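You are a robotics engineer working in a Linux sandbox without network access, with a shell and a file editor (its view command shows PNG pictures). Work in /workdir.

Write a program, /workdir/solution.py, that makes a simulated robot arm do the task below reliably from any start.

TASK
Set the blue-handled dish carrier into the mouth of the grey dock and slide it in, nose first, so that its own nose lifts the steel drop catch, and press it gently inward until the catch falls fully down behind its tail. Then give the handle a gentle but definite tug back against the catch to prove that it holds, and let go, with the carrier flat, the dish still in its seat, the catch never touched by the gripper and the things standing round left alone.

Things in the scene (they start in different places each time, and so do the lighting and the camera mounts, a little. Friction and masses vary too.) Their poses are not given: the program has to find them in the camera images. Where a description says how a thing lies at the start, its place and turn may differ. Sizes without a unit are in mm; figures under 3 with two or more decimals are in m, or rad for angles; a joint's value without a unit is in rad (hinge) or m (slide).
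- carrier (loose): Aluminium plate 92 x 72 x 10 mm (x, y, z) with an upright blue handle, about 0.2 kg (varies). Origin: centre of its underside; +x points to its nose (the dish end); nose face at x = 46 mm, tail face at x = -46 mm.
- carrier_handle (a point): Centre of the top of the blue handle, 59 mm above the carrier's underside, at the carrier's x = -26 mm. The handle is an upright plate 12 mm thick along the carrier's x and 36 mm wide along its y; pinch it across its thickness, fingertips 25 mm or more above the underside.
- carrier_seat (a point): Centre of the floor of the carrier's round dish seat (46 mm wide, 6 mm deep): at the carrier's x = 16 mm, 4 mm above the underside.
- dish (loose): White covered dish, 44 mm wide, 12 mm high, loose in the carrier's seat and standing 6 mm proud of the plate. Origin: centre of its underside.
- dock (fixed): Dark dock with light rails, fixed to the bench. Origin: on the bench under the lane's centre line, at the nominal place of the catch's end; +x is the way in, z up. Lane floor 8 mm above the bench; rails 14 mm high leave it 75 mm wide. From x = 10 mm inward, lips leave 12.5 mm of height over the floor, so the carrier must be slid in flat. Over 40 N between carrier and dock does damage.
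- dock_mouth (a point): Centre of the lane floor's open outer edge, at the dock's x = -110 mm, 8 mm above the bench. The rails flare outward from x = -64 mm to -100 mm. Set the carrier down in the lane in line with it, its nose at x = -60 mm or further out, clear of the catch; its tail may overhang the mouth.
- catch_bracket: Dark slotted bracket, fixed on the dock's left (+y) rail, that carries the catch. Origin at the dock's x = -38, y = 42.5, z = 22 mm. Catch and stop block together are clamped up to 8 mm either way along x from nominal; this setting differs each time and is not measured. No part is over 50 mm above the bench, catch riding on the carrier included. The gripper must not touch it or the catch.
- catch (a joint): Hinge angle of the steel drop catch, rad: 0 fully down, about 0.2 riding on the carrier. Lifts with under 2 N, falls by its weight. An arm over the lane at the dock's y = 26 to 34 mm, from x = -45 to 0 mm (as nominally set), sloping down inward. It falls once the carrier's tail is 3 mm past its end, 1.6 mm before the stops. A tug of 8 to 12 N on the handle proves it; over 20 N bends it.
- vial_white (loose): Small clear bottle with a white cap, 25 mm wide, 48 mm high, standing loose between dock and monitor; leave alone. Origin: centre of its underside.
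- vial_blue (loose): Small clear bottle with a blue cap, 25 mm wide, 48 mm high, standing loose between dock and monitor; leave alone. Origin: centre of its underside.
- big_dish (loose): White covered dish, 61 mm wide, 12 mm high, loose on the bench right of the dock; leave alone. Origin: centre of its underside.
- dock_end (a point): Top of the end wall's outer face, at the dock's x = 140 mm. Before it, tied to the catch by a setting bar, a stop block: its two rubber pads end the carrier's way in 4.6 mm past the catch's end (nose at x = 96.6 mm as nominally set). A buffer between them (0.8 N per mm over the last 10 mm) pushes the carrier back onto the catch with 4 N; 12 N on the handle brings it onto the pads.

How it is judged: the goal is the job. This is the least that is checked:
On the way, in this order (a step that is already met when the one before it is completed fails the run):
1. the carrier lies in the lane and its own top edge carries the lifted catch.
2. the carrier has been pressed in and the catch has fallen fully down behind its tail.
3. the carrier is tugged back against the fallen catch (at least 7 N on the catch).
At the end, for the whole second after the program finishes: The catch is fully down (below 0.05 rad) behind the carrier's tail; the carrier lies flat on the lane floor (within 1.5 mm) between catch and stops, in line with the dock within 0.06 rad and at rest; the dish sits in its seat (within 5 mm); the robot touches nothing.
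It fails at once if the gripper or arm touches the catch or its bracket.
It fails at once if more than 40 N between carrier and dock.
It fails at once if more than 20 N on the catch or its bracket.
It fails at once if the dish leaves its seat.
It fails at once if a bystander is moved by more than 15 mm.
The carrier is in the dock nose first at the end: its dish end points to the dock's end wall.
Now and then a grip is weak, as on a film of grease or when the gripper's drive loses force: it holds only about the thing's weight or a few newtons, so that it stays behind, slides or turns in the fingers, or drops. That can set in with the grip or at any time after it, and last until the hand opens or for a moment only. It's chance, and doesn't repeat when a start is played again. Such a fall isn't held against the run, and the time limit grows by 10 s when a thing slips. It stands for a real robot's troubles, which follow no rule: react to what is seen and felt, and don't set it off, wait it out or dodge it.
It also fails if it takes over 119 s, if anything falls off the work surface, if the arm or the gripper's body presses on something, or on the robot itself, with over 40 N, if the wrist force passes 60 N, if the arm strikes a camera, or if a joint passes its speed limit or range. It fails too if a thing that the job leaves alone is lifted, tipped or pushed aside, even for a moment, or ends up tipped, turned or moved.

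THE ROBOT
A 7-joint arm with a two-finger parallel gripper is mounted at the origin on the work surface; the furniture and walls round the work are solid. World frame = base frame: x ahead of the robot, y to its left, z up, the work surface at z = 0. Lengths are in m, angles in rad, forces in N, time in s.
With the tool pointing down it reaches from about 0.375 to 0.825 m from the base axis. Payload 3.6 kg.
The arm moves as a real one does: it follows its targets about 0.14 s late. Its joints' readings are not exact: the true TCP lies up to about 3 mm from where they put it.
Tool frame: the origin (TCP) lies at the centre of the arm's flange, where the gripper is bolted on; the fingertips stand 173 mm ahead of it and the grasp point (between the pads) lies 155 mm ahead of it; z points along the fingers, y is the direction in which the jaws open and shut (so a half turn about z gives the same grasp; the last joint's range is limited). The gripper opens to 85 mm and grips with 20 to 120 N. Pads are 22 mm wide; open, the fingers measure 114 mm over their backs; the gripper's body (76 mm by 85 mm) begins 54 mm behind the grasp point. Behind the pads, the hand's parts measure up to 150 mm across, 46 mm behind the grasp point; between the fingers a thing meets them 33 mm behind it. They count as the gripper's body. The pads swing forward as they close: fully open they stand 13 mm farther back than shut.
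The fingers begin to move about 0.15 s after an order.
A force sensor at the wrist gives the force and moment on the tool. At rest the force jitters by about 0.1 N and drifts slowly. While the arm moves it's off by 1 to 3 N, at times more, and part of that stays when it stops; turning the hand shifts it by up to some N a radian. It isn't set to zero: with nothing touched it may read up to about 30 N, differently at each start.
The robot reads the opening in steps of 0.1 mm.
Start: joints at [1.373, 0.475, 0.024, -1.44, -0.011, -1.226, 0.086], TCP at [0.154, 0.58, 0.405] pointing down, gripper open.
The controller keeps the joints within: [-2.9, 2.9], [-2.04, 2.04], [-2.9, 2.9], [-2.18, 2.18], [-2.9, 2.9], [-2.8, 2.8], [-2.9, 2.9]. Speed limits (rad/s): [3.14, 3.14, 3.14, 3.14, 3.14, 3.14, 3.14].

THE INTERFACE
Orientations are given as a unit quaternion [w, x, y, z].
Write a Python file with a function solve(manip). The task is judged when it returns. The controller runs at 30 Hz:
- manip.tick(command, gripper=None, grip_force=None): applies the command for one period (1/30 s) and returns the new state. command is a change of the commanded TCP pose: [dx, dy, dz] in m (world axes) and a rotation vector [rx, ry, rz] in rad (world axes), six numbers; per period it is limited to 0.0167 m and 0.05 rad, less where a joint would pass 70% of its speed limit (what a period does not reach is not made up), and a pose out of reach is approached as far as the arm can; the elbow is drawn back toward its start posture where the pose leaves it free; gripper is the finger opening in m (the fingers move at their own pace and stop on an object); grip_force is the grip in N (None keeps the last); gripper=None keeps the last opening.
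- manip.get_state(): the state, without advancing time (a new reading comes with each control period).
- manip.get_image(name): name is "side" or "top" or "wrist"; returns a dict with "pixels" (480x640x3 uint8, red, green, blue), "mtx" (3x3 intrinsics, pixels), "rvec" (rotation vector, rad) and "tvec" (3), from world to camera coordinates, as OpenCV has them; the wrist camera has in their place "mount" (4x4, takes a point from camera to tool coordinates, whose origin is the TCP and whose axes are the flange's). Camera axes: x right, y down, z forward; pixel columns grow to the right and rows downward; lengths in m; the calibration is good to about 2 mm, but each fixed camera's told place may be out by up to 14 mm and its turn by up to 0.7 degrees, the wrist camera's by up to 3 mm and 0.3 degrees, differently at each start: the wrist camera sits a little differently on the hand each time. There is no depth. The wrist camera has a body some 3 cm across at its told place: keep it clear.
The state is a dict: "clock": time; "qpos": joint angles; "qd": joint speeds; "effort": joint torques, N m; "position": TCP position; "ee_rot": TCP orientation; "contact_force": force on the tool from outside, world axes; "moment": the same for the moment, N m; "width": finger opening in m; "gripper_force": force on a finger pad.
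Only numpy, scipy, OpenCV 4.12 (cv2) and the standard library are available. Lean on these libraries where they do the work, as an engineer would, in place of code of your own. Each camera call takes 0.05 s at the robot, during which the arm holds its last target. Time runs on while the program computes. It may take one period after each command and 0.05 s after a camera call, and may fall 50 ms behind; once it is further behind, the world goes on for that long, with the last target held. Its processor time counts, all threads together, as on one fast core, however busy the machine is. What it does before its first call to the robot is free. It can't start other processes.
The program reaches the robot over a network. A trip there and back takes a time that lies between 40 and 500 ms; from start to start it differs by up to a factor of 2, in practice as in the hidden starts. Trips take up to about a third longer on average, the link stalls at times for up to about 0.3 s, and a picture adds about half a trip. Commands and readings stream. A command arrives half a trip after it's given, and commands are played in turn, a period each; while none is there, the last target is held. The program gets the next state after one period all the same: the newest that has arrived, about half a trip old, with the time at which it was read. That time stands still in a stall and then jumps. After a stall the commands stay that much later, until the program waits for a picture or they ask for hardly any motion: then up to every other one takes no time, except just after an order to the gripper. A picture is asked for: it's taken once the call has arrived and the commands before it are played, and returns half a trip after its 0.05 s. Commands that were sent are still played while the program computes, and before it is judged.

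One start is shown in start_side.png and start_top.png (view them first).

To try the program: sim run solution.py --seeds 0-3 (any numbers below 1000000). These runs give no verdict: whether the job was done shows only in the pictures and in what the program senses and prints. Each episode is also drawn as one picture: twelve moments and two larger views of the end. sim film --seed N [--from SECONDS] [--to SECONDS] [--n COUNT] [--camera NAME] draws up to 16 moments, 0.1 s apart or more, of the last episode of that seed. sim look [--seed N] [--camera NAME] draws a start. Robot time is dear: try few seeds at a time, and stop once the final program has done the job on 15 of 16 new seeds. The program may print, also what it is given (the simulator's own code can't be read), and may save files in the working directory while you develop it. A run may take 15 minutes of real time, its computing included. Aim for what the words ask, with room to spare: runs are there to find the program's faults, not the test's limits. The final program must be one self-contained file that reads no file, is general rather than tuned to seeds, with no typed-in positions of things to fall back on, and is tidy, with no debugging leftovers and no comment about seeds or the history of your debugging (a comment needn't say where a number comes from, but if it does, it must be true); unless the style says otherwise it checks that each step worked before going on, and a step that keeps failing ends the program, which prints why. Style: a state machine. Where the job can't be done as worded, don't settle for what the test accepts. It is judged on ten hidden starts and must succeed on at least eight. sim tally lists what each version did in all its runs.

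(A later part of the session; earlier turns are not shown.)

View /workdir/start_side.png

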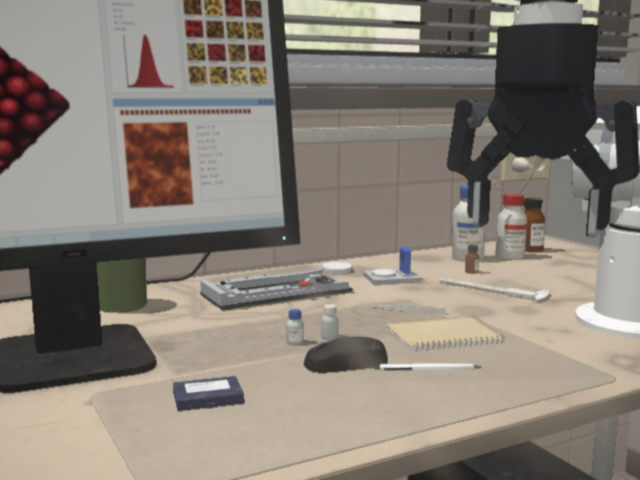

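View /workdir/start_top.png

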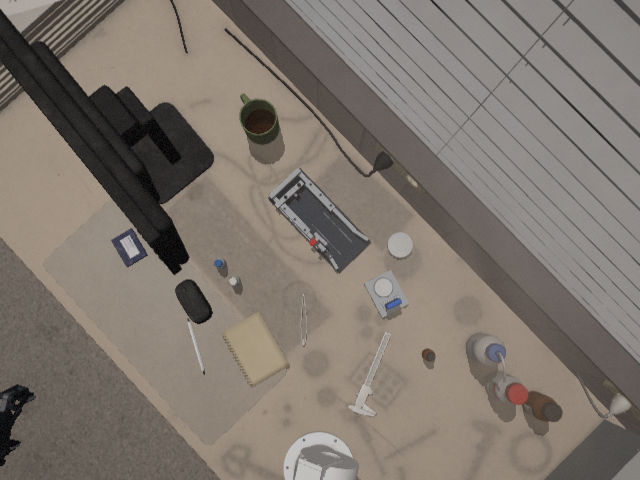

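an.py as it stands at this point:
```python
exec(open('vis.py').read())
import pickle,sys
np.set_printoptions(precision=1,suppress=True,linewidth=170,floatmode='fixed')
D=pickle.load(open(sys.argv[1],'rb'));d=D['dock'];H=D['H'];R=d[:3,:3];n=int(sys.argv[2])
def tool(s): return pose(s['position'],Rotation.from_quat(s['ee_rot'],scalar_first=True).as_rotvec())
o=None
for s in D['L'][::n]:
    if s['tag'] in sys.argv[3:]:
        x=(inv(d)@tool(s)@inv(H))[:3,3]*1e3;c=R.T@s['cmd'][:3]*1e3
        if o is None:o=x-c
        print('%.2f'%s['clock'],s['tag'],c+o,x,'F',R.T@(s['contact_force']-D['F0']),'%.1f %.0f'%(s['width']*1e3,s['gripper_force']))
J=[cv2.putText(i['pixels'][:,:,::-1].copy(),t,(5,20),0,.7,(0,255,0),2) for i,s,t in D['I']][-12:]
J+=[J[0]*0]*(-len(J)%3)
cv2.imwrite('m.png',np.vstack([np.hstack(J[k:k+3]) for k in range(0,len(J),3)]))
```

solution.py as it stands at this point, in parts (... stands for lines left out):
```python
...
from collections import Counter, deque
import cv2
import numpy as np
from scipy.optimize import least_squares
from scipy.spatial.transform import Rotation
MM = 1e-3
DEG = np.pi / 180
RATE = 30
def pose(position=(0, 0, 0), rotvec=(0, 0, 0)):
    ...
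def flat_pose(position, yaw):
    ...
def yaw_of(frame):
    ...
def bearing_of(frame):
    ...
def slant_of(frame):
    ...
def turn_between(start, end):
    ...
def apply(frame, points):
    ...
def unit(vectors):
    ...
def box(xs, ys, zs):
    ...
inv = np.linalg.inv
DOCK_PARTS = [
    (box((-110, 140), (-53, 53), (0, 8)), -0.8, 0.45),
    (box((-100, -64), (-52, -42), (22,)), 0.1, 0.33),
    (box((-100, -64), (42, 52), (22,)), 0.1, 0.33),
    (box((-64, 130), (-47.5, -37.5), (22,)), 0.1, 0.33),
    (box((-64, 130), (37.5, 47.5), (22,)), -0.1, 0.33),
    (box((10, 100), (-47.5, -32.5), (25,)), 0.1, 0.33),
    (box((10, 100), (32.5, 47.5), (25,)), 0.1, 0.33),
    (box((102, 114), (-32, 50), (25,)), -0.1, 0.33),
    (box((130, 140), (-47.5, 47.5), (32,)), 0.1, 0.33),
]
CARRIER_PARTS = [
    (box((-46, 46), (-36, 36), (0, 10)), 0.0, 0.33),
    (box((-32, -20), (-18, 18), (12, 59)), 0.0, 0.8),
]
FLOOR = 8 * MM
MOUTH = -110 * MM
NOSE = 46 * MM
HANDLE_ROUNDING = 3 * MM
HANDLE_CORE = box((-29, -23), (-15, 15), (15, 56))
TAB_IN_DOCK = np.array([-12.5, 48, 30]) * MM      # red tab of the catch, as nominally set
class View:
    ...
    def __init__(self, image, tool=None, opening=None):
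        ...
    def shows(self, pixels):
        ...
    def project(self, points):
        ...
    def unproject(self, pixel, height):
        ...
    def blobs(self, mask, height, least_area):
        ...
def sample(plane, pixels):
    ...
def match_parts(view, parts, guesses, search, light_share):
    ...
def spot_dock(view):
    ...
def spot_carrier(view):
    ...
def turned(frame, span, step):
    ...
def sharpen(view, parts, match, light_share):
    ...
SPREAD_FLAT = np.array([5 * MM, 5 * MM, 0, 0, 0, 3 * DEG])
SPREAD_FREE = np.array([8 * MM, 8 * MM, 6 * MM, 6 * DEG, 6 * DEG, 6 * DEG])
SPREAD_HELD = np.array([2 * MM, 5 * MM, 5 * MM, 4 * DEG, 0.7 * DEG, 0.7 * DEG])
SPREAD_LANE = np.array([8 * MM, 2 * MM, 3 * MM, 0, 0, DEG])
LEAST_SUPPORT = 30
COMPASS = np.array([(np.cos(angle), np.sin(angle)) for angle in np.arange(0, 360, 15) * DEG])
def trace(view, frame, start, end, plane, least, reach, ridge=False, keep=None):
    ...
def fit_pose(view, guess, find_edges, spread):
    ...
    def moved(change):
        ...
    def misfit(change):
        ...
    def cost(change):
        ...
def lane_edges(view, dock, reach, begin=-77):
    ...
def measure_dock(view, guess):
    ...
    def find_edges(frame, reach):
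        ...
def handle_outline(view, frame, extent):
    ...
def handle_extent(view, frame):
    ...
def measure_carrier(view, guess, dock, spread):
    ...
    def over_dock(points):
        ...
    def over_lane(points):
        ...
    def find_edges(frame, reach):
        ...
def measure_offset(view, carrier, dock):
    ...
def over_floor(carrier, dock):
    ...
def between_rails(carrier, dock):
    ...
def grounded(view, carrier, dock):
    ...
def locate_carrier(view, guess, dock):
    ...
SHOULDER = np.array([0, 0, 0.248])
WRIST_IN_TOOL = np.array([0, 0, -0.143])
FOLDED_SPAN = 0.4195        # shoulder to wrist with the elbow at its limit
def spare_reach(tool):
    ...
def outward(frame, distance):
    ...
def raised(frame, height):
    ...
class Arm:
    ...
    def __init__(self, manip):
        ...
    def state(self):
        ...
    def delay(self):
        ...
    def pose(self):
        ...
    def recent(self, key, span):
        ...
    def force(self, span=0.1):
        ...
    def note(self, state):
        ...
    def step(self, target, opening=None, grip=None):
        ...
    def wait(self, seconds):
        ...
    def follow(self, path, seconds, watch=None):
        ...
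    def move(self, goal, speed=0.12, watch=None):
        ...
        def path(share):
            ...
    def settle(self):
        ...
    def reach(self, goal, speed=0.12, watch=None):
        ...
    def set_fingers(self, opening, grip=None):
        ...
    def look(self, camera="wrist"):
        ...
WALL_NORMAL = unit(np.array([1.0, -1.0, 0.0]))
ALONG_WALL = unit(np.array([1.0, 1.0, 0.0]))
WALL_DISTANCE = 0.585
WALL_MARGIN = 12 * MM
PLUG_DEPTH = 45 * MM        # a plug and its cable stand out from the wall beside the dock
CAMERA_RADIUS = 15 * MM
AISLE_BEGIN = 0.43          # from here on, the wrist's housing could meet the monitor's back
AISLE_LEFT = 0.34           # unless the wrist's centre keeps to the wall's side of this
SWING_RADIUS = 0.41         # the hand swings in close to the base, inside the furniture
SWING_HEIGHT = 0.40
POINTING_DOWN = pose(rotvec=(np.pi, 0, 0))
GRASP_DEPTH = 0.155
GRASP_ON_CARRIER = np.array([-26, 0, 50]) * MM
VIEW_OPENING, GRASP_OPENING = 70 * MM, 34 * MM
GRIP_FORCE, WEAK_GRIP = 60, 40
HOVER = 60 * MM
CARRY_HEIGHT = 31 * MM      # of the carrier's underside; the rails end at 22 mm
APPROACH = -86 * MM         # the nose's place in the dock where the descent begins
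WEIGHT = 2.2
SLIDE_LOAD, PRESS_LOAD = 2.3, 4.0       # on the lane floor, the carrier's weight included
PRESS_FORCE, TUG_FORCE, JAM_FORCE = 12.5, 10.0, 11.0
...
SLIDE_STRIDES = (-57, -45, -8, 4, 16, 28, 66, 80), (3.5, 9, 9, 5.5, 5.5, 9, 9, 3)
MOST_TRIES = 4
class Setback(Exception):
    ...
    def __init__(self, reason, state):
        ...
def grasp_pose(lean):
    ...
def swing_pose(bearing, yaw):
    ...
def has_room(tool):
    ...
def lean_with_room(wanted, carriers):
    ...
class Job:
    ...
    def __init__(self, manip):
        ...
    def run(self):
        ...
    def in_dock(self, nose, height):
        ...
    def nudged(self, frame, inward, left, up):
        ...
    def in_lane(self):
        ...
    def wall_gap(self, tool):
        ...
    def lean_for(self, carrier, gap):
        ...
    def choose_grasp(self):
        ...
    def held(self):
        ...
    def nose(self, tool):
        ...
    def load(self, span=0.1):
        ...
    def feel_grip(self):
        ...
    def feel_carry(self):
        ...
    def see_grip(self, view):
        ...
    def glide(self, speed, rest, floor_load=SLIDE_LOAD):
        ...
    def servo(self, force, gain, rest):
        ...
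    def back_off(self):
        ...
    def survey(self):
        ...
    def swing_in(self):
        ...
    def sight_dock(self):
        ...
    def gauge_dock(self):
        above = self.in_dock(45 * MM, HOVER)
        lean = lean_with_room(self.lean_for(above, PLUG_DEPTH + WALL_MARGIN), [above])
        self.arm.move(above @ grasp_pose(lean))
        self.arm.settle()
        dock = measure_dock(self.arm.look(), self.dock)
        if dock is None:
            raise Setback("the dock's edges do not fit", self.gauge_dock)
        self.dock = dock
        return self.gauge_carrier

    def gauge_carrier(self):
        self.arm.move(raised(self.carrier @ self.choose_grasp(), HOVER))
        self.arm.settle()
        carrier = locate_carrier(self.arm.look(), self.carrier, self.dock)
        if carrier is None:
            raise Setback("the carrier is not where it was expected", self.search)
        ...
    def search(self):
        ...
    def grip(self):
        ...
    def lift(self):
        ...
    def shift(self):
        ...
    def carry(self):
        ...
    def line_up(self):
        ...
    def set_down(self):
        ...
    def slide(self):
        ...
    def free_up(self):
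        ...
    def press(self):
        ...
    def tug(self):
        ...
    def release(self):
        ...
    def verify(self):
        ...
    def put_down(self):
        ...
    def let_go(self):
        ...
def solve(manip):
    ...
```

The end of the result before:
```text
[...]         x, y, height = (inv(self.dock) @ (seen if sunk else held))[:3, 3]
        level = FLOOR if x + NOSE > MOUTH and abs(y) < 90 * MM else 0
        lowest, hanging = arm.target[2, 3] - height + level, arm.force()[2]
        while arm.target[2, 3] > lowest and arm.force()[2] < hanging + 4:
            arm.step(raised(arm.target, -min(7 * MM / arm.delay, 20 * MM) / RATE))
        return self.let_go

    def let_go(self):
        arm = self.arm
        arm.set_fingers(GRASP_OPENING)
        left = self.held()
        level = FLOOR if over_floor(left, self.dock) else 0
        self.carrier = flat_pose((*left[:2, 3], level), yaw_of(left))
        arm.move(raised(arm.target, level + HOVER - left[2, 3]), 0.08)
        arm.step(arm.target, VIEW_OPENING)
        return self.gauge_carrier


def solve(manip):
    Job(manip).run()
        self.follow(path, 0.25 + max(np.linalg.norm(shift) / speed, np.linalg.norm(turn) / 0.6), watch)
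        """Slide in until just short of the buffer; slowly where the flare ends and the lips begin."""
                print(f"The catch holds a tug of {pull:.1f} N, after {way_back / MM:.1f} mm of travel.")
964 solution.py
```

```bash
cd /workdir; cat > t11.py <<'E'
from solution import *
import pickle,sys
np.set_printoptions(precision=1,suppress=True,linewidth=170)
def tool(s): return pose(s['position'],Rotation.from_quat(s['ee_rot'],scalar_first=True).as_rotvec())
def sh(p): return p[:3,3]*1e3,Rotation.from_matrix(p[:3,:3]).as_euler('xyz',True)
D=pickle.load(open(sys.argv[1],'rb'));d=D['dock'];H=D['H'];print(*sh(d),*sh(H));J=[]
for im,s,t in D['I'][3:]:
    v=View(im,tool(s),s['width']);a=im['pixels'][:,:,::-1].copy()
    if t in('verify','gauge_carrier'):
        h=apply(tool(s),[0,0,.155]);g=flat_pose((*h[:2],0),yaw_of(tool(s))+np.pi/2)@pose((.026,0,0));g[2,3]=FLOOR*over_floor(g,d)
        p=locate_carrier(v,g,d);print(s['clock'],*sh(inv(d)@p),slant_of(tool(s))/DEG)
        for q in v.project(apply(p,box((-46,46),(-36,36),(10,)))):cv2.circle(a,tuple(int(x) for x in q),2,(0,255,0),-1)
    J.append(cv2.putText(a,'%s %.0f'%(t,s['clock']),(5,20),0,.7,(0,255,0),2))
J=J[:15];J+=[J[0]*0]*(-len(J)%3)
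cv2.imwrite('m2.png',np.vstack([np.hstack(J[k:k+3])[:420] for k in range(0,len(J),3)]))
E
python3 t11.py d/r537349.pkl; python3 an.py d/r537349.pkl 8 carry let_go grip | awk '$1>21&&$1<37'|cut -c1-120;  python3 an.py d/r537349.pkl 20 set_down slide press tug|cut -c1-120
```

View /workdir/m2.png

```text
[603.8 -83.    0. ] [ 0.   0.  42.1] [-26.   53.  195.5] [180. -20. -90.]
14.4 [-194.    78.4   -0. ] [  0.    0.  -10.6] 3.139814151695973
27.95 [-166.3   41.9   -0. ] [ 0.   0.  -0.1] 19.94252632354173
30.3333 [-166.    41.9   -0. ] [ 0.   0.  -0.1] 12.99067233999622
39.2917 [-166.6   42.2   -0. ] [ 0.   0.  -0.2] 13.009596557644459
73.825 [-33.6   0.    8. ] [0. 0. 0.] 20.02419899529511
21.40 carry [-189.1   88.6   35.7] [-191.1   92.9   33.2] F [-0.0 -0.1 -0.8] 10.9 58
21.66 carry [-177.1   70.2   35.7] [-191.0   92.8   33.3] F [-0.3 -0.1 -0.7] 10.9 58
21.96 carry [-166.8   54.4   35.7] [-183.2   83.9   35.0] F [-0.0 -0.4 -0.4] 10.9 58
22.18 carry [-165.8   52.9   35.7] [-172.1   70.6   33.8] F [-0.6  0.2 -0.3] 10.9 58
22.98 carry [-162.5   48.7   35.7] [-166.9   57.1   33.4] F [ 0.1 -0.3  1.3] 14.0 0
23.22 carry [-152.6   36.1   35.7] [-165.7   57.6   33.3] F [-0.1 -0.1  1.4] 14.0 0
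23.52 carry [-140.7   21.1   35.7] [-158.9   50.6   33.2] F [-0.3 -0.5  1.3] 5.7 0
23.79 let_go [-139.4   19.5   35.7] [-149.0   37.9   33.2] F [-0.3 -0.5  1.5] 0.0 0
24.06 let_go [-139.4   19.5   35.7] [-140.1   25.6   33.1] F [-0.1 -0.2  1.5] 0.5 0
24.31 let_go [-139.4   19.5   35.7] [-139.5   24.6   33.2] F [-0.1 -0.4  1.6] 33.8 0
24.58 let_go [-139.4   19.5   35.7] [-139.4   24.5   33.1] F [-0.1 -0.0  1.6] 34.0 0
24.87 let_go [-139.4   19.5   46.8] [-139.3   24.4   33.0] F [ 0.2 -0.1  1.2] 34.0 0
25.13 let_go [-139.4   19.5   63.2] [-139.4   24.5   32.9] F [ 0.4 -0.5  1.4] 34.0 0
30.61 grip [-165.9   78.4   54.2] [-165.9   48.2   60.5] F [ 0.5 -0.2  1.9] 69.9 0
30.90 grip [-165.8   78.3   37.3] [-165.9   48.2   60.5] F [ 0.2 -0.1  2.1] 69.9 0
31.15 grip [-165.7   78.3   37.0] [-164.3   48.4   54.0] F [ 0.6 -0.1  1.3] 41.9 0
31.44 grip [-165.7   78.3   37.0] [-164.8   48.7   37.6] F [ 0.3 -0.4  1.6] 34.0 0
31.72 grip [-165.7   78.3   37.0] [-165.6   48.1   36.5] F [0.2 0.1 1.9] 34.0 0
31.93 grip [-166.0   78.2   37.1] [-165.6   48.2   36.4] F [ 0.0 -0.1  2.1] 34.0 0
32.23 grip [-166.1   78.2   34.7] [-166.2   48.1   36.3] F [ 0.3 -0.1  1.9] 34.0 0
32.50 grip [-166.1   78.2   22.8] [-166.6   47.9   36.3] F [ 0.0 -0.1  1.9] 34.0 0
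32.78 grip [-166.1   78.2    8.5] [-166.1   47.5   29.7] F [ 0.0 -0.2  2.5] 34.0 0
33.02 grip [-166.1   78.2    1.2] [-166.0   47.8   19.1] F [-0.4 -0.3  1.5] 34.0 0
33.24 grip [-166.1   78.2    1.1] [-166.2   47.9    8.1] F [-0.4 -0.6  1.9] 34.0 0
33.56 grip [-166.1   78.2    1.1] [-166.2   47.8    0.8] F [-0.1 -0.0  1.7] 34.0 0
33.84 grip [-166.1   78.2    1.1] [-166.2   48.2    0.3] F [0.2 0.2 2.0] 34.0 0
34.11 grip [-166.1   78.2    1.1] [-166.8   48.3    0.2] F [-0.2  0.2  1.9] 34.0 0
34.35 grip [-166.1   78.2    1.1] [-166.8   48.6    0.2] F [0.3 0.2 2.0] 34.0 0
34.60 grip [-166.1   78.2    1.1] [-166.3   48.0    0.4] F [ 0.1 -0.0  1.6] 34.0 0
34.92 grip [-166.1   78.2    1.1] [-166.0   47.9    0.6] F [ 0.3 -0.3  1.0] 10.9 59
35.73 let_go [-166.1   78.2    1.1] [-166.0   48.0    0.5] F [0.2 0.2 1.1] 11.7 12
35.98 let_go [-166.1   78.2    1.1] [-166.0   48.0    0.5] F [0.1 0.6 0.9] 11.7 12
36.23 let_go [-166.1   78.2    1.1] [-166.1   47.6    0.7] F [0.1 0.0 1.7] 34.0 0
36.41 let_go [-166.1   78.2    1.1] [-166.3   47.6    0.7] F [0.2 0.4 1.6] 34.0 0
36.71 let_go [-166.1   78.2    8.8] [-166.3   47.8    0.5] F [ 0.1 -0.3  2.0] 34.0 0
51.02 set_down [-131.9    7.3   31.6] [-131.9    7.3   31.6] F [ 0.1 -0.3  0.2] 10.9 58
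51.63 set_down [-128.8    7.3   24.0] [-129.9    7.0   30.6] F [ 0.1 -0.1  0.1] 10.9 58
52.38 set_down [-125.8    7.3   16.5] [-128.0    7.3   21.2] F [ 0.7 -0.3 -0.1] 10.9 58
53.06 set_down [-124.2    7.3   12.8] [-125.0    7.3   13.9] F [ 0.0 -0.2 -0.0] 10.9 58
53.73 slide [-123.0    7.4   13.1] [-123.7    7.4   11.7] F [-2.6  6.0 17.6] 11.1 61
54.36 slide [-122.5    7.9   14.0] [-123.7    7.4   11.6] F [-2.7  5.8 17.5] 11.1 61
55.03 slide [-122.0    8.3   14.8] [-123.8    7.4   11.6] F [-1.3  2.7 13.1] 11.1 60
55.71 slide [-121.4    8.5   15.7] [-123.8    7.5   11.6] F [-0.6  0.5 12.1] 11.1 60
56.39 slide [-120.6    8.5   16.4] [-123.8    7.4   11.7] F [-0.0 -0.7  7.1] 10.9 59
56.98 slide [-117.9    8.5   16.5] [-120.0    9.5   14.2] F [ 0.5 -0.0  0.0] 10.9 58
57.72 slide [-114.1    8.5   16.3] [-116.2    8.2   15.8] F [ 0.3 -0.3 -0.1] 10.9 58
58.38 slide [-110.3    8.5   16.2] [-112.5    8.3   15.0] F [-0.5 -1.5  0.3] 10.9 58
58.85 slide [-106.5    8.3   16.1] [-110.2    8.4   14.7] F [-1.1 -2.1 -0.1] 10.9 58
59.63 slide [-102.6    8.0   15.9] [-106.4    8.4   14.5] F [-1.1 -3.3  0.4] 10.9 59
60.38 slide [-97.2   7.8  15.8] [-101.9    8.3   14.3] F [-1.5 -3.0  0.4] 10.9 58
61.00 slide [-88.5   7.5  15.7] [-96.9   8.1  14.1] F [-1.1 -1.9 -0.2] 10.9 58
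61.73 slide [-78.7   7.4  15.5] [-87.4   7.9  14.0] F [-0.3 -0.3  0.0] 10.9 59
62.30 slide [-68.9   7.4  15.4] [-79.1   7.7  13.9] F [-0.0 -0.3 -0.0] 10.9 59
63.02 slide [-59.1   7.4  15.3] [-68.5   7.6  13.8] F [ 0.4 -0.2 -0.3] 10.9 59
63.72 slide [-49.6   7.4  15.2] [-58.3   7.6  13.6] F [-1.0 -0.0 -0.7] 10.9 58
64.37 slide [-42.5   7.4  14.9] [-49.0   7.6  13.6] F [-1.8 -0.2 -1.9] 10.9 59
65.05 slide [-36.5   7.4  14.5] [-41.7   7.6  13.3] F [-1.3 -0.1 -1.8] 10.9 59
65.66 slide [-30.5   7.4  14.2] [-36.2   7.5  12.9] F [-0.8 -0.3 -1.3] 10.9 59
66.39 slide [-23.6   7.5  14.2] [-35.5   7.0  12.6] F [-11.0   4.3   6.3] 10.9 60
79.88 slide [-33.3  23.6   5.2] [-33.6  -0.7   8.7] F [2.2 2.3 5.9] 10.9 60
80.53 slide [-31.5  23.7   5.5] [-33.4  -0.7   8.6] F [-0.6  1.0  4.8] 10.9 60
81.20 slide [-29.2  23.8   5.6] [-31.8  -1.4   8.8] F [-0.3  0.3 -0.1] 10.9 59
81.84 slide [-25.2  23.8   5.5] [-28.2  -0.6   9.1] F [-0.7 -1.5  0.1] 10.9 59
82.51 slide [-19.2  23.6   5.3] [-23.7  -0.6   8.9] F [-0.8 -1.7  0.2] 10.9 59
83.18 slide [-10.5  23.5   5.2] [-17.2  -0.7   8.9] F [-0.1  0.1  0.2] 10.9 59
83.88 slide [-0.7 23.5  5.1] [-7.6 -0.8  8.7] F [-0.8  0.4  1.3] 10.9 60
84.55 slide [ 9.2 23.5  5.1] [ 2.0 -0.8  8.6] F [-1.5  0.1  3.6] 10.9 60
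85.21 slide [19.0 23.5  5.2] [11.8 -0.9  8.6] F [-2.8 -1.0  4.0] 10.9 60
85.83 slide [27.0 23.3  5.2] [21.0 -0.9  8.6] F [-2.2 -2.6  1.4] 10.9 59
86.54 slide [31.9 23.1  5.1] [28.9 -0.9  8.7] F [-1.5 -2.7  0.5] 10.9 59
87.20 press [35.3 22.9  5.0] [33.4 -1.0  8.6] F [-1.9 -0.6  3.0] 10.9 60
87.87 press [38.6 22.9  5.0] [36.4 -1.2  8.5] F [-3.0  0.1  5.2] 10.9 60
88.52 press [41.6 22.9  5.1] [39.5 -1.3  8.5] F [-3.4 -0.1  6.4] 10.9 60
89.21 press [44.6 22.9  5.3] [42.8 -1.1  8.5] F [-2.3 -0.1  4.6] 10.9 60
89.87 press [47.9 22.9  5.3] [45.9 -1.1  8.6] F [-0.6  0.2  2.1] 10.9 60
90.55 press [51.1 22.9  5.1] [48.7 -1.4  8.6] F [-0.7  0.0  0.5] 10.9 59
91.16 press [54.4 22.9  5.0] [51.0 -1.6  8.5] F [-3.1  1.2  2.7] 10.9 60
91.88 press [57.7 23.0  5.0] [54.3 -1.8  8.5] F [-5.8  1.4  4.8] 10.9 60
92.53 press [60.3 23.2  5.1] [56.6 -1.8  8.5] F [-7.4  1.8  5.9] 10.9 60
93.22 press [62.4 23.4  5.3] [57.9 -1.8  8.4] F [-9.6  1.8  6.4] 10.9 60
93.88 press [63.4 23.5  5.5] [58.0 -1.9  8.5] F [-13.1   2.0   7.4] 10.9 61
94.55 press [63.9 23.7  5.8] [58.0 -1.9  8.6] F [-13.1   2.3   7.3] 10.9 61
95.21 press [64.3 23.9  6.1] [58.0 -1.9  8.7] F [-13.3   2.4   7.3] 10.9 61
95.85 press [64.7 24.1  6.4] [58.0 -1.9  8.7] F [-13.4   2.4   7.6] 10.9 61
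96.54 press [65.1 24.3  6.7] [57.9 -1.9  8.7] F [-13.6   2.0   7.9] 10.9 61
97.18 tug [64.8 24.5  7.1] [57.9 -1.8  8.7] F [-14.4   1.7   8.5] 10.9 61
97.87 tug [61.6 24.7  7.5] [57.9 -1.9  8.7] F [-13.9   2.4   8.5] 10.9 61
98.54 tug [58.3 24.8  7.7] [57.9 -1.4  8.7] F [-10.0  -1.5   3.5] 10.9 60
99.19 tug [55.2 24.5  6.8] [57.8 -1.2  8.7] F [-6.3 -4.9  1.9] 10.9 59
99.86 tug [52.6 24.1  6.0] [57.4 -1.3  8.5] F [-2.9 -4.5  4.2] 10.9 60
100.51 tug [50.5 23.7  5.6] [55.5 -1.1  8.5] F [-0.9 -5.0  4.8] 10.9 60
101.19 tug [48.7 23.2  5.1] [52.6 -0.9  8.7] F [ 2.1 -5.5  1.9] 10.9 59
101.79 tug [47.2 22.8  4.7] [51.6 -1.0  8.7] F [ 3.7 -3.8  4.5] 10.9 60
102.51 tug [45.6 22.8  4.1] [48.0 -0.2  7.7] F [0.4 0.4 1.6] 11.1 59
103.21 tug [43.9 22.8  3.5] [46.6 -1.2  7.8] F [2.7 2.5 7.1] 11.1 59
103.88 tug [42.6 23.1  3.8] [46.6 -1.4  7.9] F [3.3 3.9 8.4] 11.1 60
104.48 press [44.5 23.2  4.0] [43.4 -1.9  7.8] F [ 3.9 -1.6  7.2] 11.1 59
105.20 press [46.9 23.0  4.3] [42.1 -1.2  7.6] F [ 1.2 -0.6  2.3] 11.1 59
105.88 press [50.2 23.0  4.1] [48.0 -1.3  7.8] F [0.0 0.5 0.7] 11.1 58
106.53 press [53.5 23.1  4.1] [49.7 -2.6  7.7] F [-2.9  3.5  5.8] 11.1 59
107.21 press [56.6 23.1  4.2] [52.6 -2.7  7.7] F [-5.7 -1.7  4.3] 11.1 59
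107.88 press [59.9 23.0  4.3] [55.1 -2.7  7.6] F [-7.2 -0.5  5.7] 11.1 59
108.55 press [62.5 23.0  4.4] [57.4 -2.7  7.6] F [-9.0  0.7  6.8] 11.1 60
109.21 press [64.2 23.1  4.7] [57.8 -2.7  7.6] F [-12.6   2.6   8.9] 11.1 60
109.88 press [65.0 23.4  5.1] [57.9 -2.8  7.7] F [-13.2   2.7   7.8] 11.1 60
110.50 press [65.9 23.6  5.4] [58.0 -2.8  7.9] F [-13.6   2.5   6.7] 11.1 60
111.22 press [66.9 23.8  5.6] [58.1 -2.9  8.1] F [-13.6   1.9   5.1] 11.1 59
111.86 press [67.9 24.0  5.7] [58.1 -2.9  8.2] F [-14.8   3.1   5.6] 11.1 60
112.53 press [68.4 24.3  5.8] [58.1 -2.9  8.3] F [-15.9   3.0   6.2] 11.1 60
113.20 tug [66.0 24.5  6.1] [58.1 -2.9  8.3] F [-16.2   3.0   6.4] 11.1 60
113.80 tug [62.7 24.8  6.3] [58.1 -2.9  8.2] F [-15.8   2.9   7.5] 11.1 60
114.52 tug [59.4 24.9  6.7] [57.8 -2.5  7.8] F [-11.1  -1.4   6.7] 11.1 59
115.20 tug [56.3 24.6  6.0] [57.6 -1.8  7.8] F [-6.4 -5.3  2.5] 11.1 59
115.88 tug [53.7 24.1  5.3] [57.5 -1.7  7.7] F [-4.4 -5.2  6.1] 11.1 59
116.39 tug [51.3 23.7  5.0] [57.6 -1.7  7.7] F [-1.8 -4.5  7.8] 11.1 60
117.12 tug [49.5 23.4  5.3] [57.6 -1.7  7.9] F [ 1.1 -2.7  9.6] 11.1 60
117.85 tug [47.8 23.1  5.6] [56.0 -1.7  7.9] F [ 1.2 -2.1  7.5] 11.1 60
118.53 tug [46.0 22.9  5.5] [53.9 -1.7  7.9] F [ 1.2 -1.7  7.5] 11.1 60
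```

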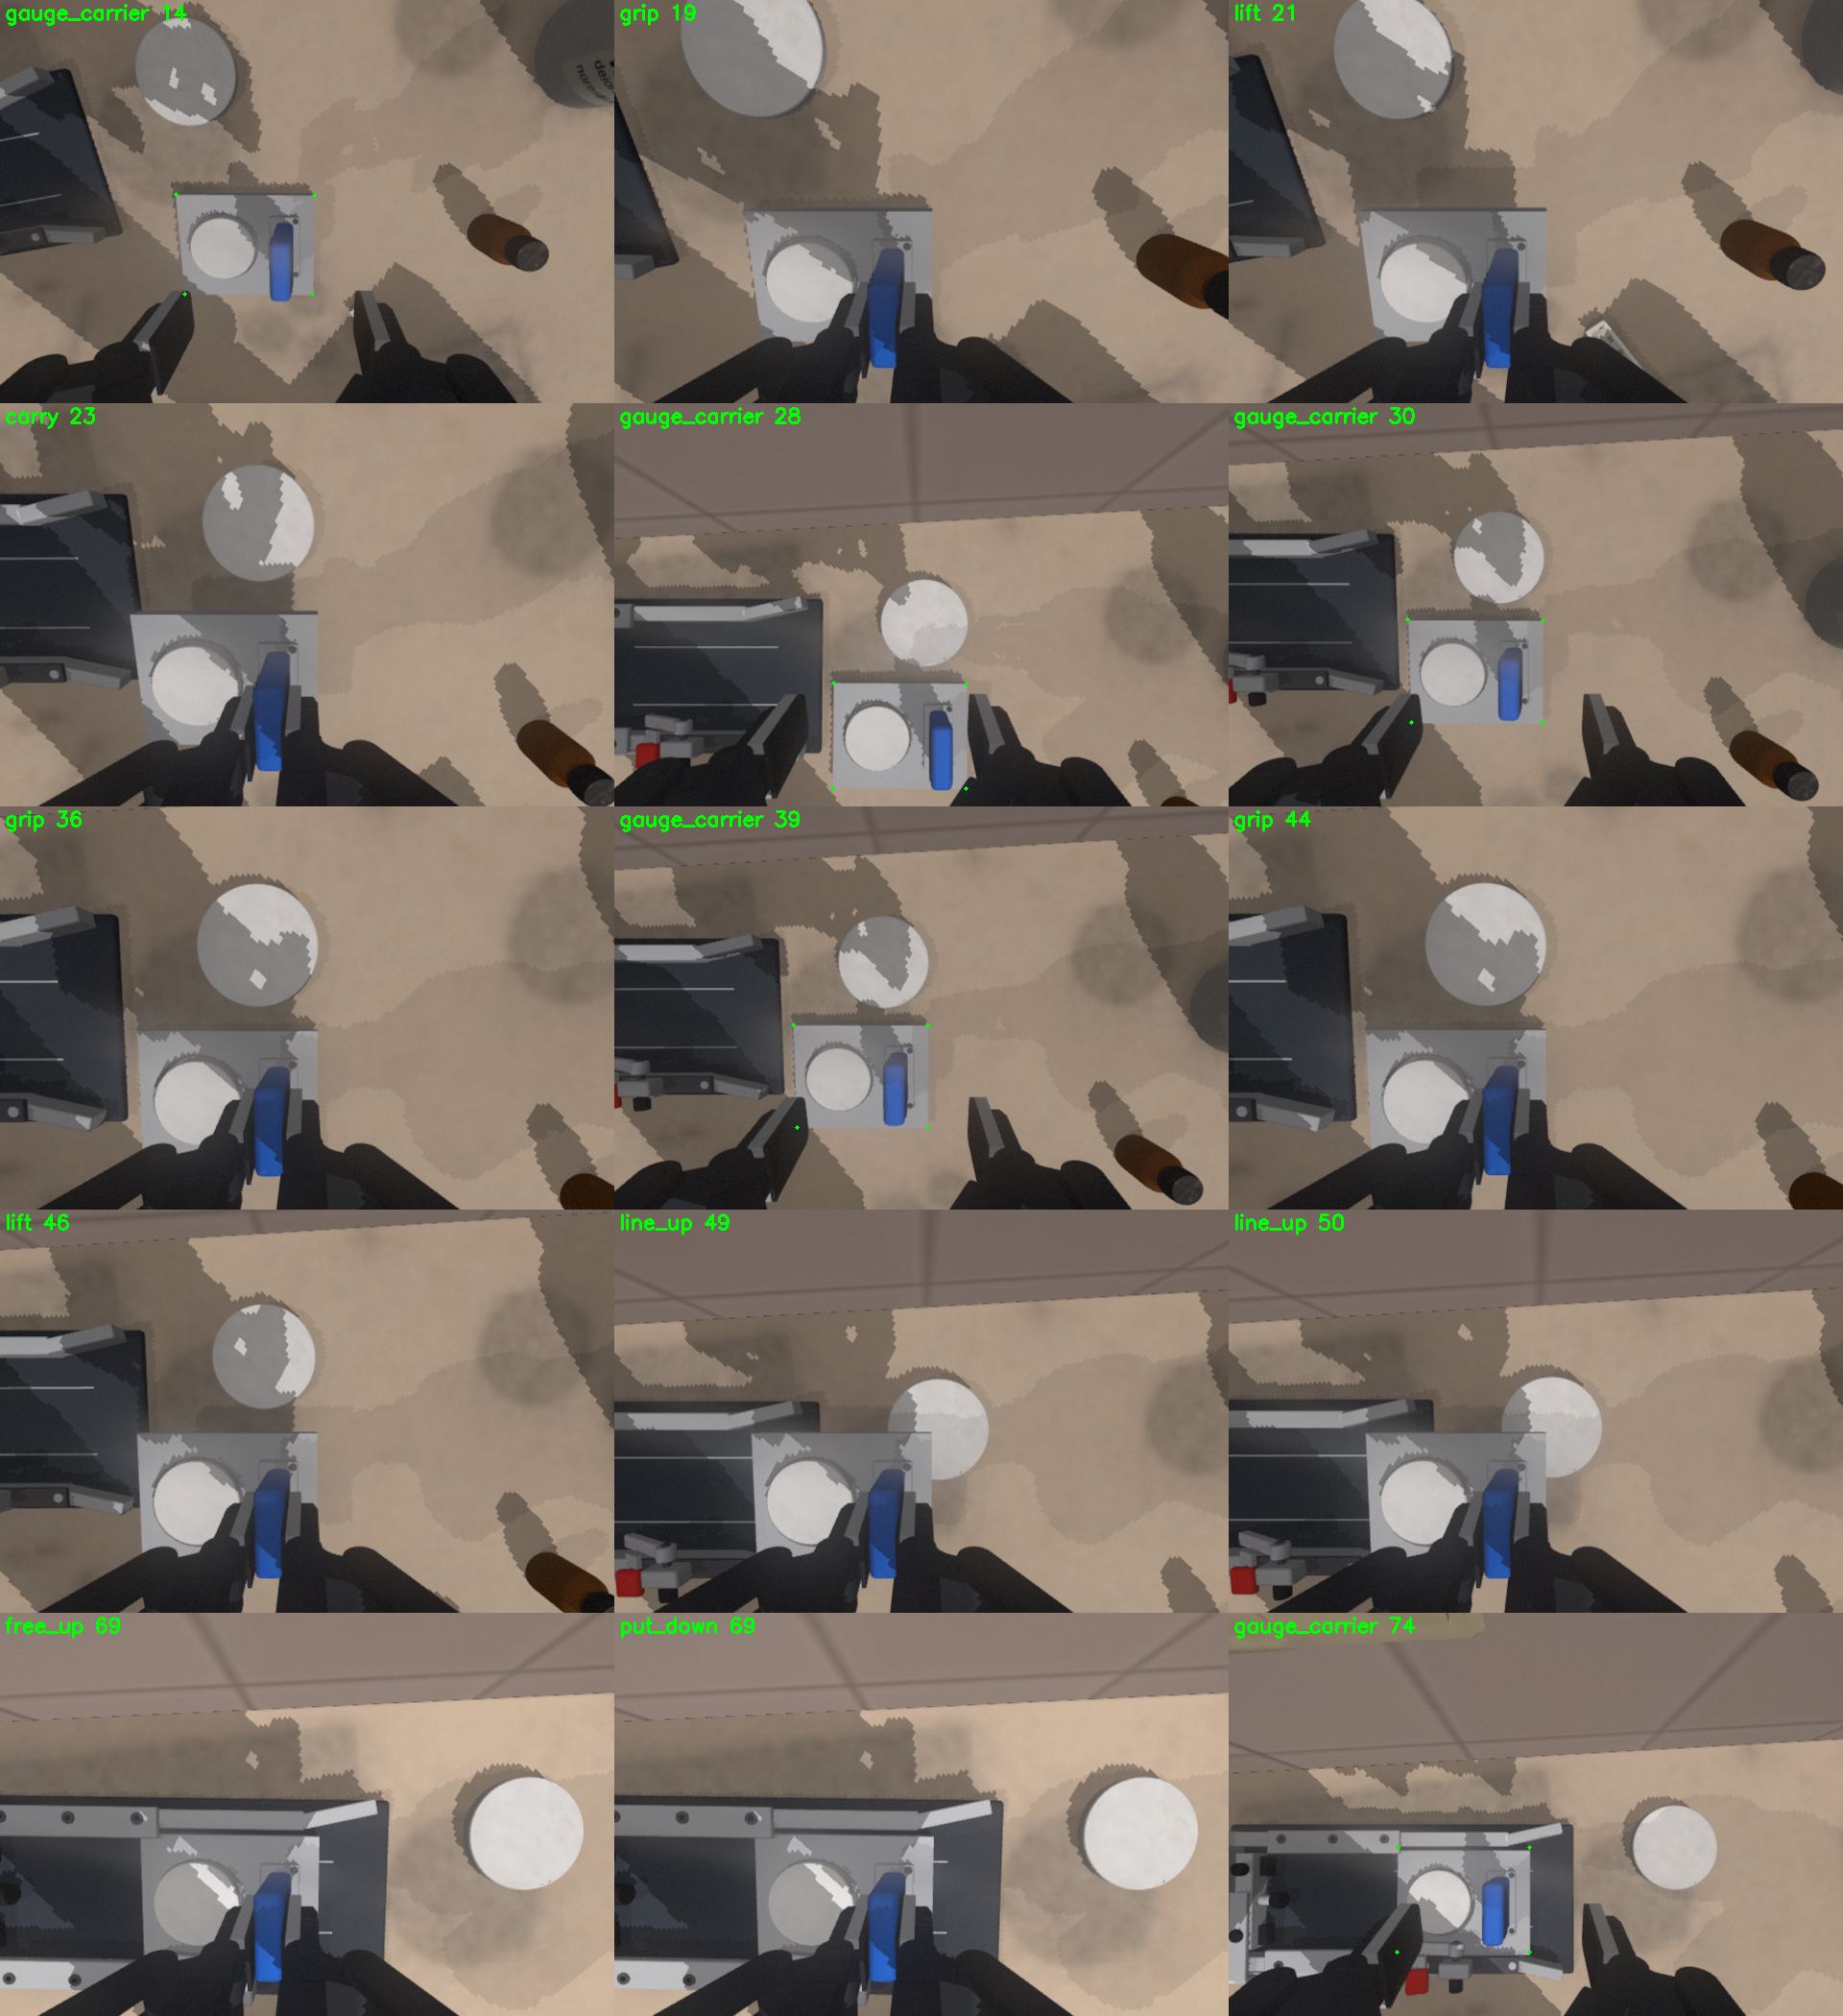

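```bash
cd /workdir; python3 an.py d/r537349.pkl 2 slide free_up put_down let_go grip tug | awk '($1>66&&$1<68.2)||($1>100.9&&$1<102.7)'|cut -c1-120; sim film --seed 106 --from 92 --to 106 --n 8 --camera wrist; cp $(ls -t pics/*|head -1) m2.png
```

View /workdir/m2.png

View /workdir/pics/film_20_106.png

```text
66.03 slide [-26.9  37.9  10.7] [-35.7   7.4  12.7] F [-8.3  1.4  3.7] 10.9 59
66.08 slide [-26.2  37.9  10.7] [-35.6   7.3  12.7] F [-9.1  1.5  4.6] 10.9 60
66.16 slide [-25.4  37.9  10.8] [-35.6   7.3  12.6] F [-9.8  2.1  4.9] 10.9 60
66.23 slide [-24.7  37.9  10.8] [-35.5   7.2  12.6] F [-10.3   2.8   5.3] 10.9 60
66.30 slide [-23.9  38.0  10.8] [-35.5   7.1  12.6] F [-10.7   3.5   5.9] 10.9 60
66.39 slide [-23.2  38.0  10.8] [-35.5   7.0  12.6] F [-11.0   4.3   6.3] 10.9 60
66.45 free_up [-23.1  38.0  10.8] [-35.4   6.9  12.5] F [-11.2   4.0   5.4] 10.9 60
66.52 free_up [-25.1  37.8  10.9] [-35.3   6.8  12.5] F [-11.5   4.7   5.5] 10.9 60
66.59 free_up [-28.4  37.5  11.0] [-35.3   6.7  12.4] F [-12.5   4.6   6.3] 10.9 60
66.66 free_up [-31.6  37.2  11.0] [-35.2   6.6  12.4] F [-13.5   5.1   6.8] 10.9 60
66.68 free_up [-33.6  37.1  11.1] [-35.1   6.6  12.4] F [-13.4   5.2   6.7] 10.9 60
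66.75 free_up [-34.0  37.0  11.1] [-34.7   6.1  12.5] F [-12.6   1.3   3.9] 10.9 60
66.84 free_up [-34.2  37.0  11.1] [-28.1   7.9  11.7] F [-6.4 -3.7 -4.3] 10.9 59
66.91 free_up [-34.7  37.0  11.1] [-26.3   8.0  11.8] F [-3.5 -4.3 -7.6] 10.9 59
66.99 free_up [-35.4  37.0  11.1] [-25.6   8.1  11.5] F [-4.9 -1.1 -7.2] 10.9 59
67.06 free_up [-36.3  37.0  11.1] [-25.3   8.1  11.5] F [-5.1 -1.6 -7.2] 10.9 59
67.12 free_up [-37.3  37.0  11.1] [-25.3   8.1  11.5] F [-4.4 -0.9 -6.9] 10.9 59
67.19 free_up [-38.4  37.0  11.1] [-25.4   7.8  11.2] F [-1.1  0.8 -5.5] 10.9 60
67.26 free_up [-39.5  37.0  11.1] [-25.5   7.9  11.0] F [ 3.4 -1.5 -7.3] 10.9 59
67.33 free_up [-40.5  37.0  11.1] [-25.3   7.9  11.2] F [  3.6  -4.1 -11.6] 10.9 59
67.39 free_up [-41.4  37.0  11.1] [-25.3   8.1  11.4] F [  6.8  -7.9 -16.3] 10.9 58
67.45 free_up [-42.1  37.0  11.1] [-25.3   8.1  11.4] F [  9.2  -7.3 -17.2] 10.9 58
67.52 free_up [-42.6  37.0  11.1] [-25.3   8.1  11.4] F [ 10.6  -7.6 -18.3] 10.9 58
67.58 free_up [-42.9  37.0  11.1] [-25.4   8.2  11.4] F [ 12.5  -8.1 -19.7] 10.9 58
67.65 free_up [-42.9  37.0  11.1] [-25.4   8.2  11.4] F [ 14.1  -8.9 -21.3] 10.9 58
67.70 free_up [-42.9  37.0  11.1] [-25.4   8.2  11.4] F [ 15.7  -9.2 -22.1] 10.9 58
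67.77 free_up [-42.9  37.0  11.1] [-25.4   8.2  11.5] F [ 18.1 -10.4 -23.9] 10.9 58
67.83 free_up [-42.9  37.0  11.1] [-25.4   8.2  11.5] F [ 20.1 -10.9 -25.5] 10.9 58
67.90 free_up [-42.9  37.0  11.1] [-25.5   8.3  11.5] F [ 22.3 -11.9 -27.0] 10.9 59
67.97 free_up [-42.9  37.0  11.1] [-25.5   8.3  11.6] F [ 24.1 -12.7 -28.0] 10.9 59
68.05 free_up [-42.9  37.0  11.1] [-25.5   8.3  11.6] F [ 25.8 -13.4 -29.4] 10.9 59
68.12 free_up [-42.9  37.0  11.1] [-25.5   8.3  11.6] F [ 26.8 -13.7 -30.0] 10.9 59
68.17 free_up [-42.9  37.0  11.1] [-25.6   8.3  11.6] F [ 26.8 -13.8 -30.1] 10.9 59
100.93 tug [49.8 53.9  1.9] [53.7 -1.0  8.7] F [-0.1 -4.4  3.6] 10.9 60
101.02 tug [49.6 53.9  1.9] [53.1 -0.9  8.7] F [ 1.2 -5.2  1.5] 10.9 59
101.08 tug [49.4 53.8  1.8] [52.9 -0.9  8.7] F [ 1.5 -5.4  1.6] 10.9 59
101.12 tug [49.2 53.8  1.8] [52.8 -0.9  8.7] F [ 1.7 -5.8  1.9] 10.9 59
101.19 tug [49.1 53.7  1.7] [52.6 -0.9  8.7] F [ 2.1 -5.5  1.9] 10.9 59
101.28 tug [48.9 53.7  1.6] [52.6 -0.9  8.7] F [ 2.4 -5.5  2.2] 10.9 59
101.34 tug [48.8 53.6  1.6] [52.6 -0.9  8.7] F [ 2.4 -5.1  2.6] 10.9 59
101.40 tug [48.6 53.6  1.5] [52.5 -1.0  8.7] F [ 2.1 -5.2  3.0] 10.9 60
101.47 tug [48.5 53.5  1.5] [52.1 -1.0  8.7] F [ 1.9 -4.3  3.5] 10.9 60
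101.51 tug [48.3 53.5  1.5] [52.0 -1.0  8.7] F [ 2.3 -4.5  3.5] 10.9 60
101.58 tug [48.2 53.4  1.4] [51.7 -1.0  8.7] F [ 2.3 -4.4  3.2] 10.9 60
101.68 tug [48.0 53.4  1.4] [51.6 -1.0  8.7] F [ 3.0 -4.5  4.0] 10.9 60
101.72 tug [47.9 53.4  1.3] [51.6 -1.0  8.7] F [ 3.1 -4.2  3.8] 10.9 60
101.72 tug [47.8 53.3  1.3] [51.6 -1.0  8.7] F [ 3.2 -3.8  4.0] 10.9 60
101.79 tug [47.6 53.3  1.3] [51.6 -1.0  8.7] F [ 3.7 -3.8  4.5] 10.9 60
101.88 tug [47.5 53.3  1.2] [51.4 -1.0  8.7] F [ 2.8 -3.3  5.3] 10.9 60
101.94 tug [47.4 53.2  1.2] [48.4  0.8  7.3] F [-0.4  1.2  0.9] 13.9 0
102.03 tug [47.2 53.2  1.1] [48.0  0.7  7.2] F [0.5 0.6 1.9] 14.0 0
102.14 tug [47.0 53.2  1.1] [47.7 -0.0  7.4] F [0.1 0.1 2.3] 14.0 0
102.22 tug [46.8 53.2  1.0] [48.0 -0.2  7.6] F [ 0.7 -0.1  0.9] 11.1 58
102.28 tug [46.7 53.2  1.0] [48.0 -0.2  7.6] F [1.0 0.7 2.3] 11.1 59
102.33 tug [46.5 53.2  0.9] [48.0 -0.2  7.6] F [0.6 0.2 2.2] 11.1 59
102.40 tug [46.3 53.2  0.8] [48.0 -0.2  7.6] F [0.5 0.4 2.6] 11.1 59
102.44 tug [46.2 53.2  0.8] [48.0 -0.2  7.6] F [0.4 0.7 2.8] 11.1 59
102.51 tug [46.0 53.2  0.7] [48.0 -0.2  7.7] F [0.4 0.4 1.6] 11.1 59
102.62 tug [45.8 53.3  0.7] [48.0 -0.2  7.7] F [0.6 0.2 1.4] 11.1 59
102.67 tug [45.6 53.3  0.6] [48.0 -0.2  7.7] F [0.7 0.1 1.5] 11.1 59
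picture: /workdir/pics/part_1_106.png
```

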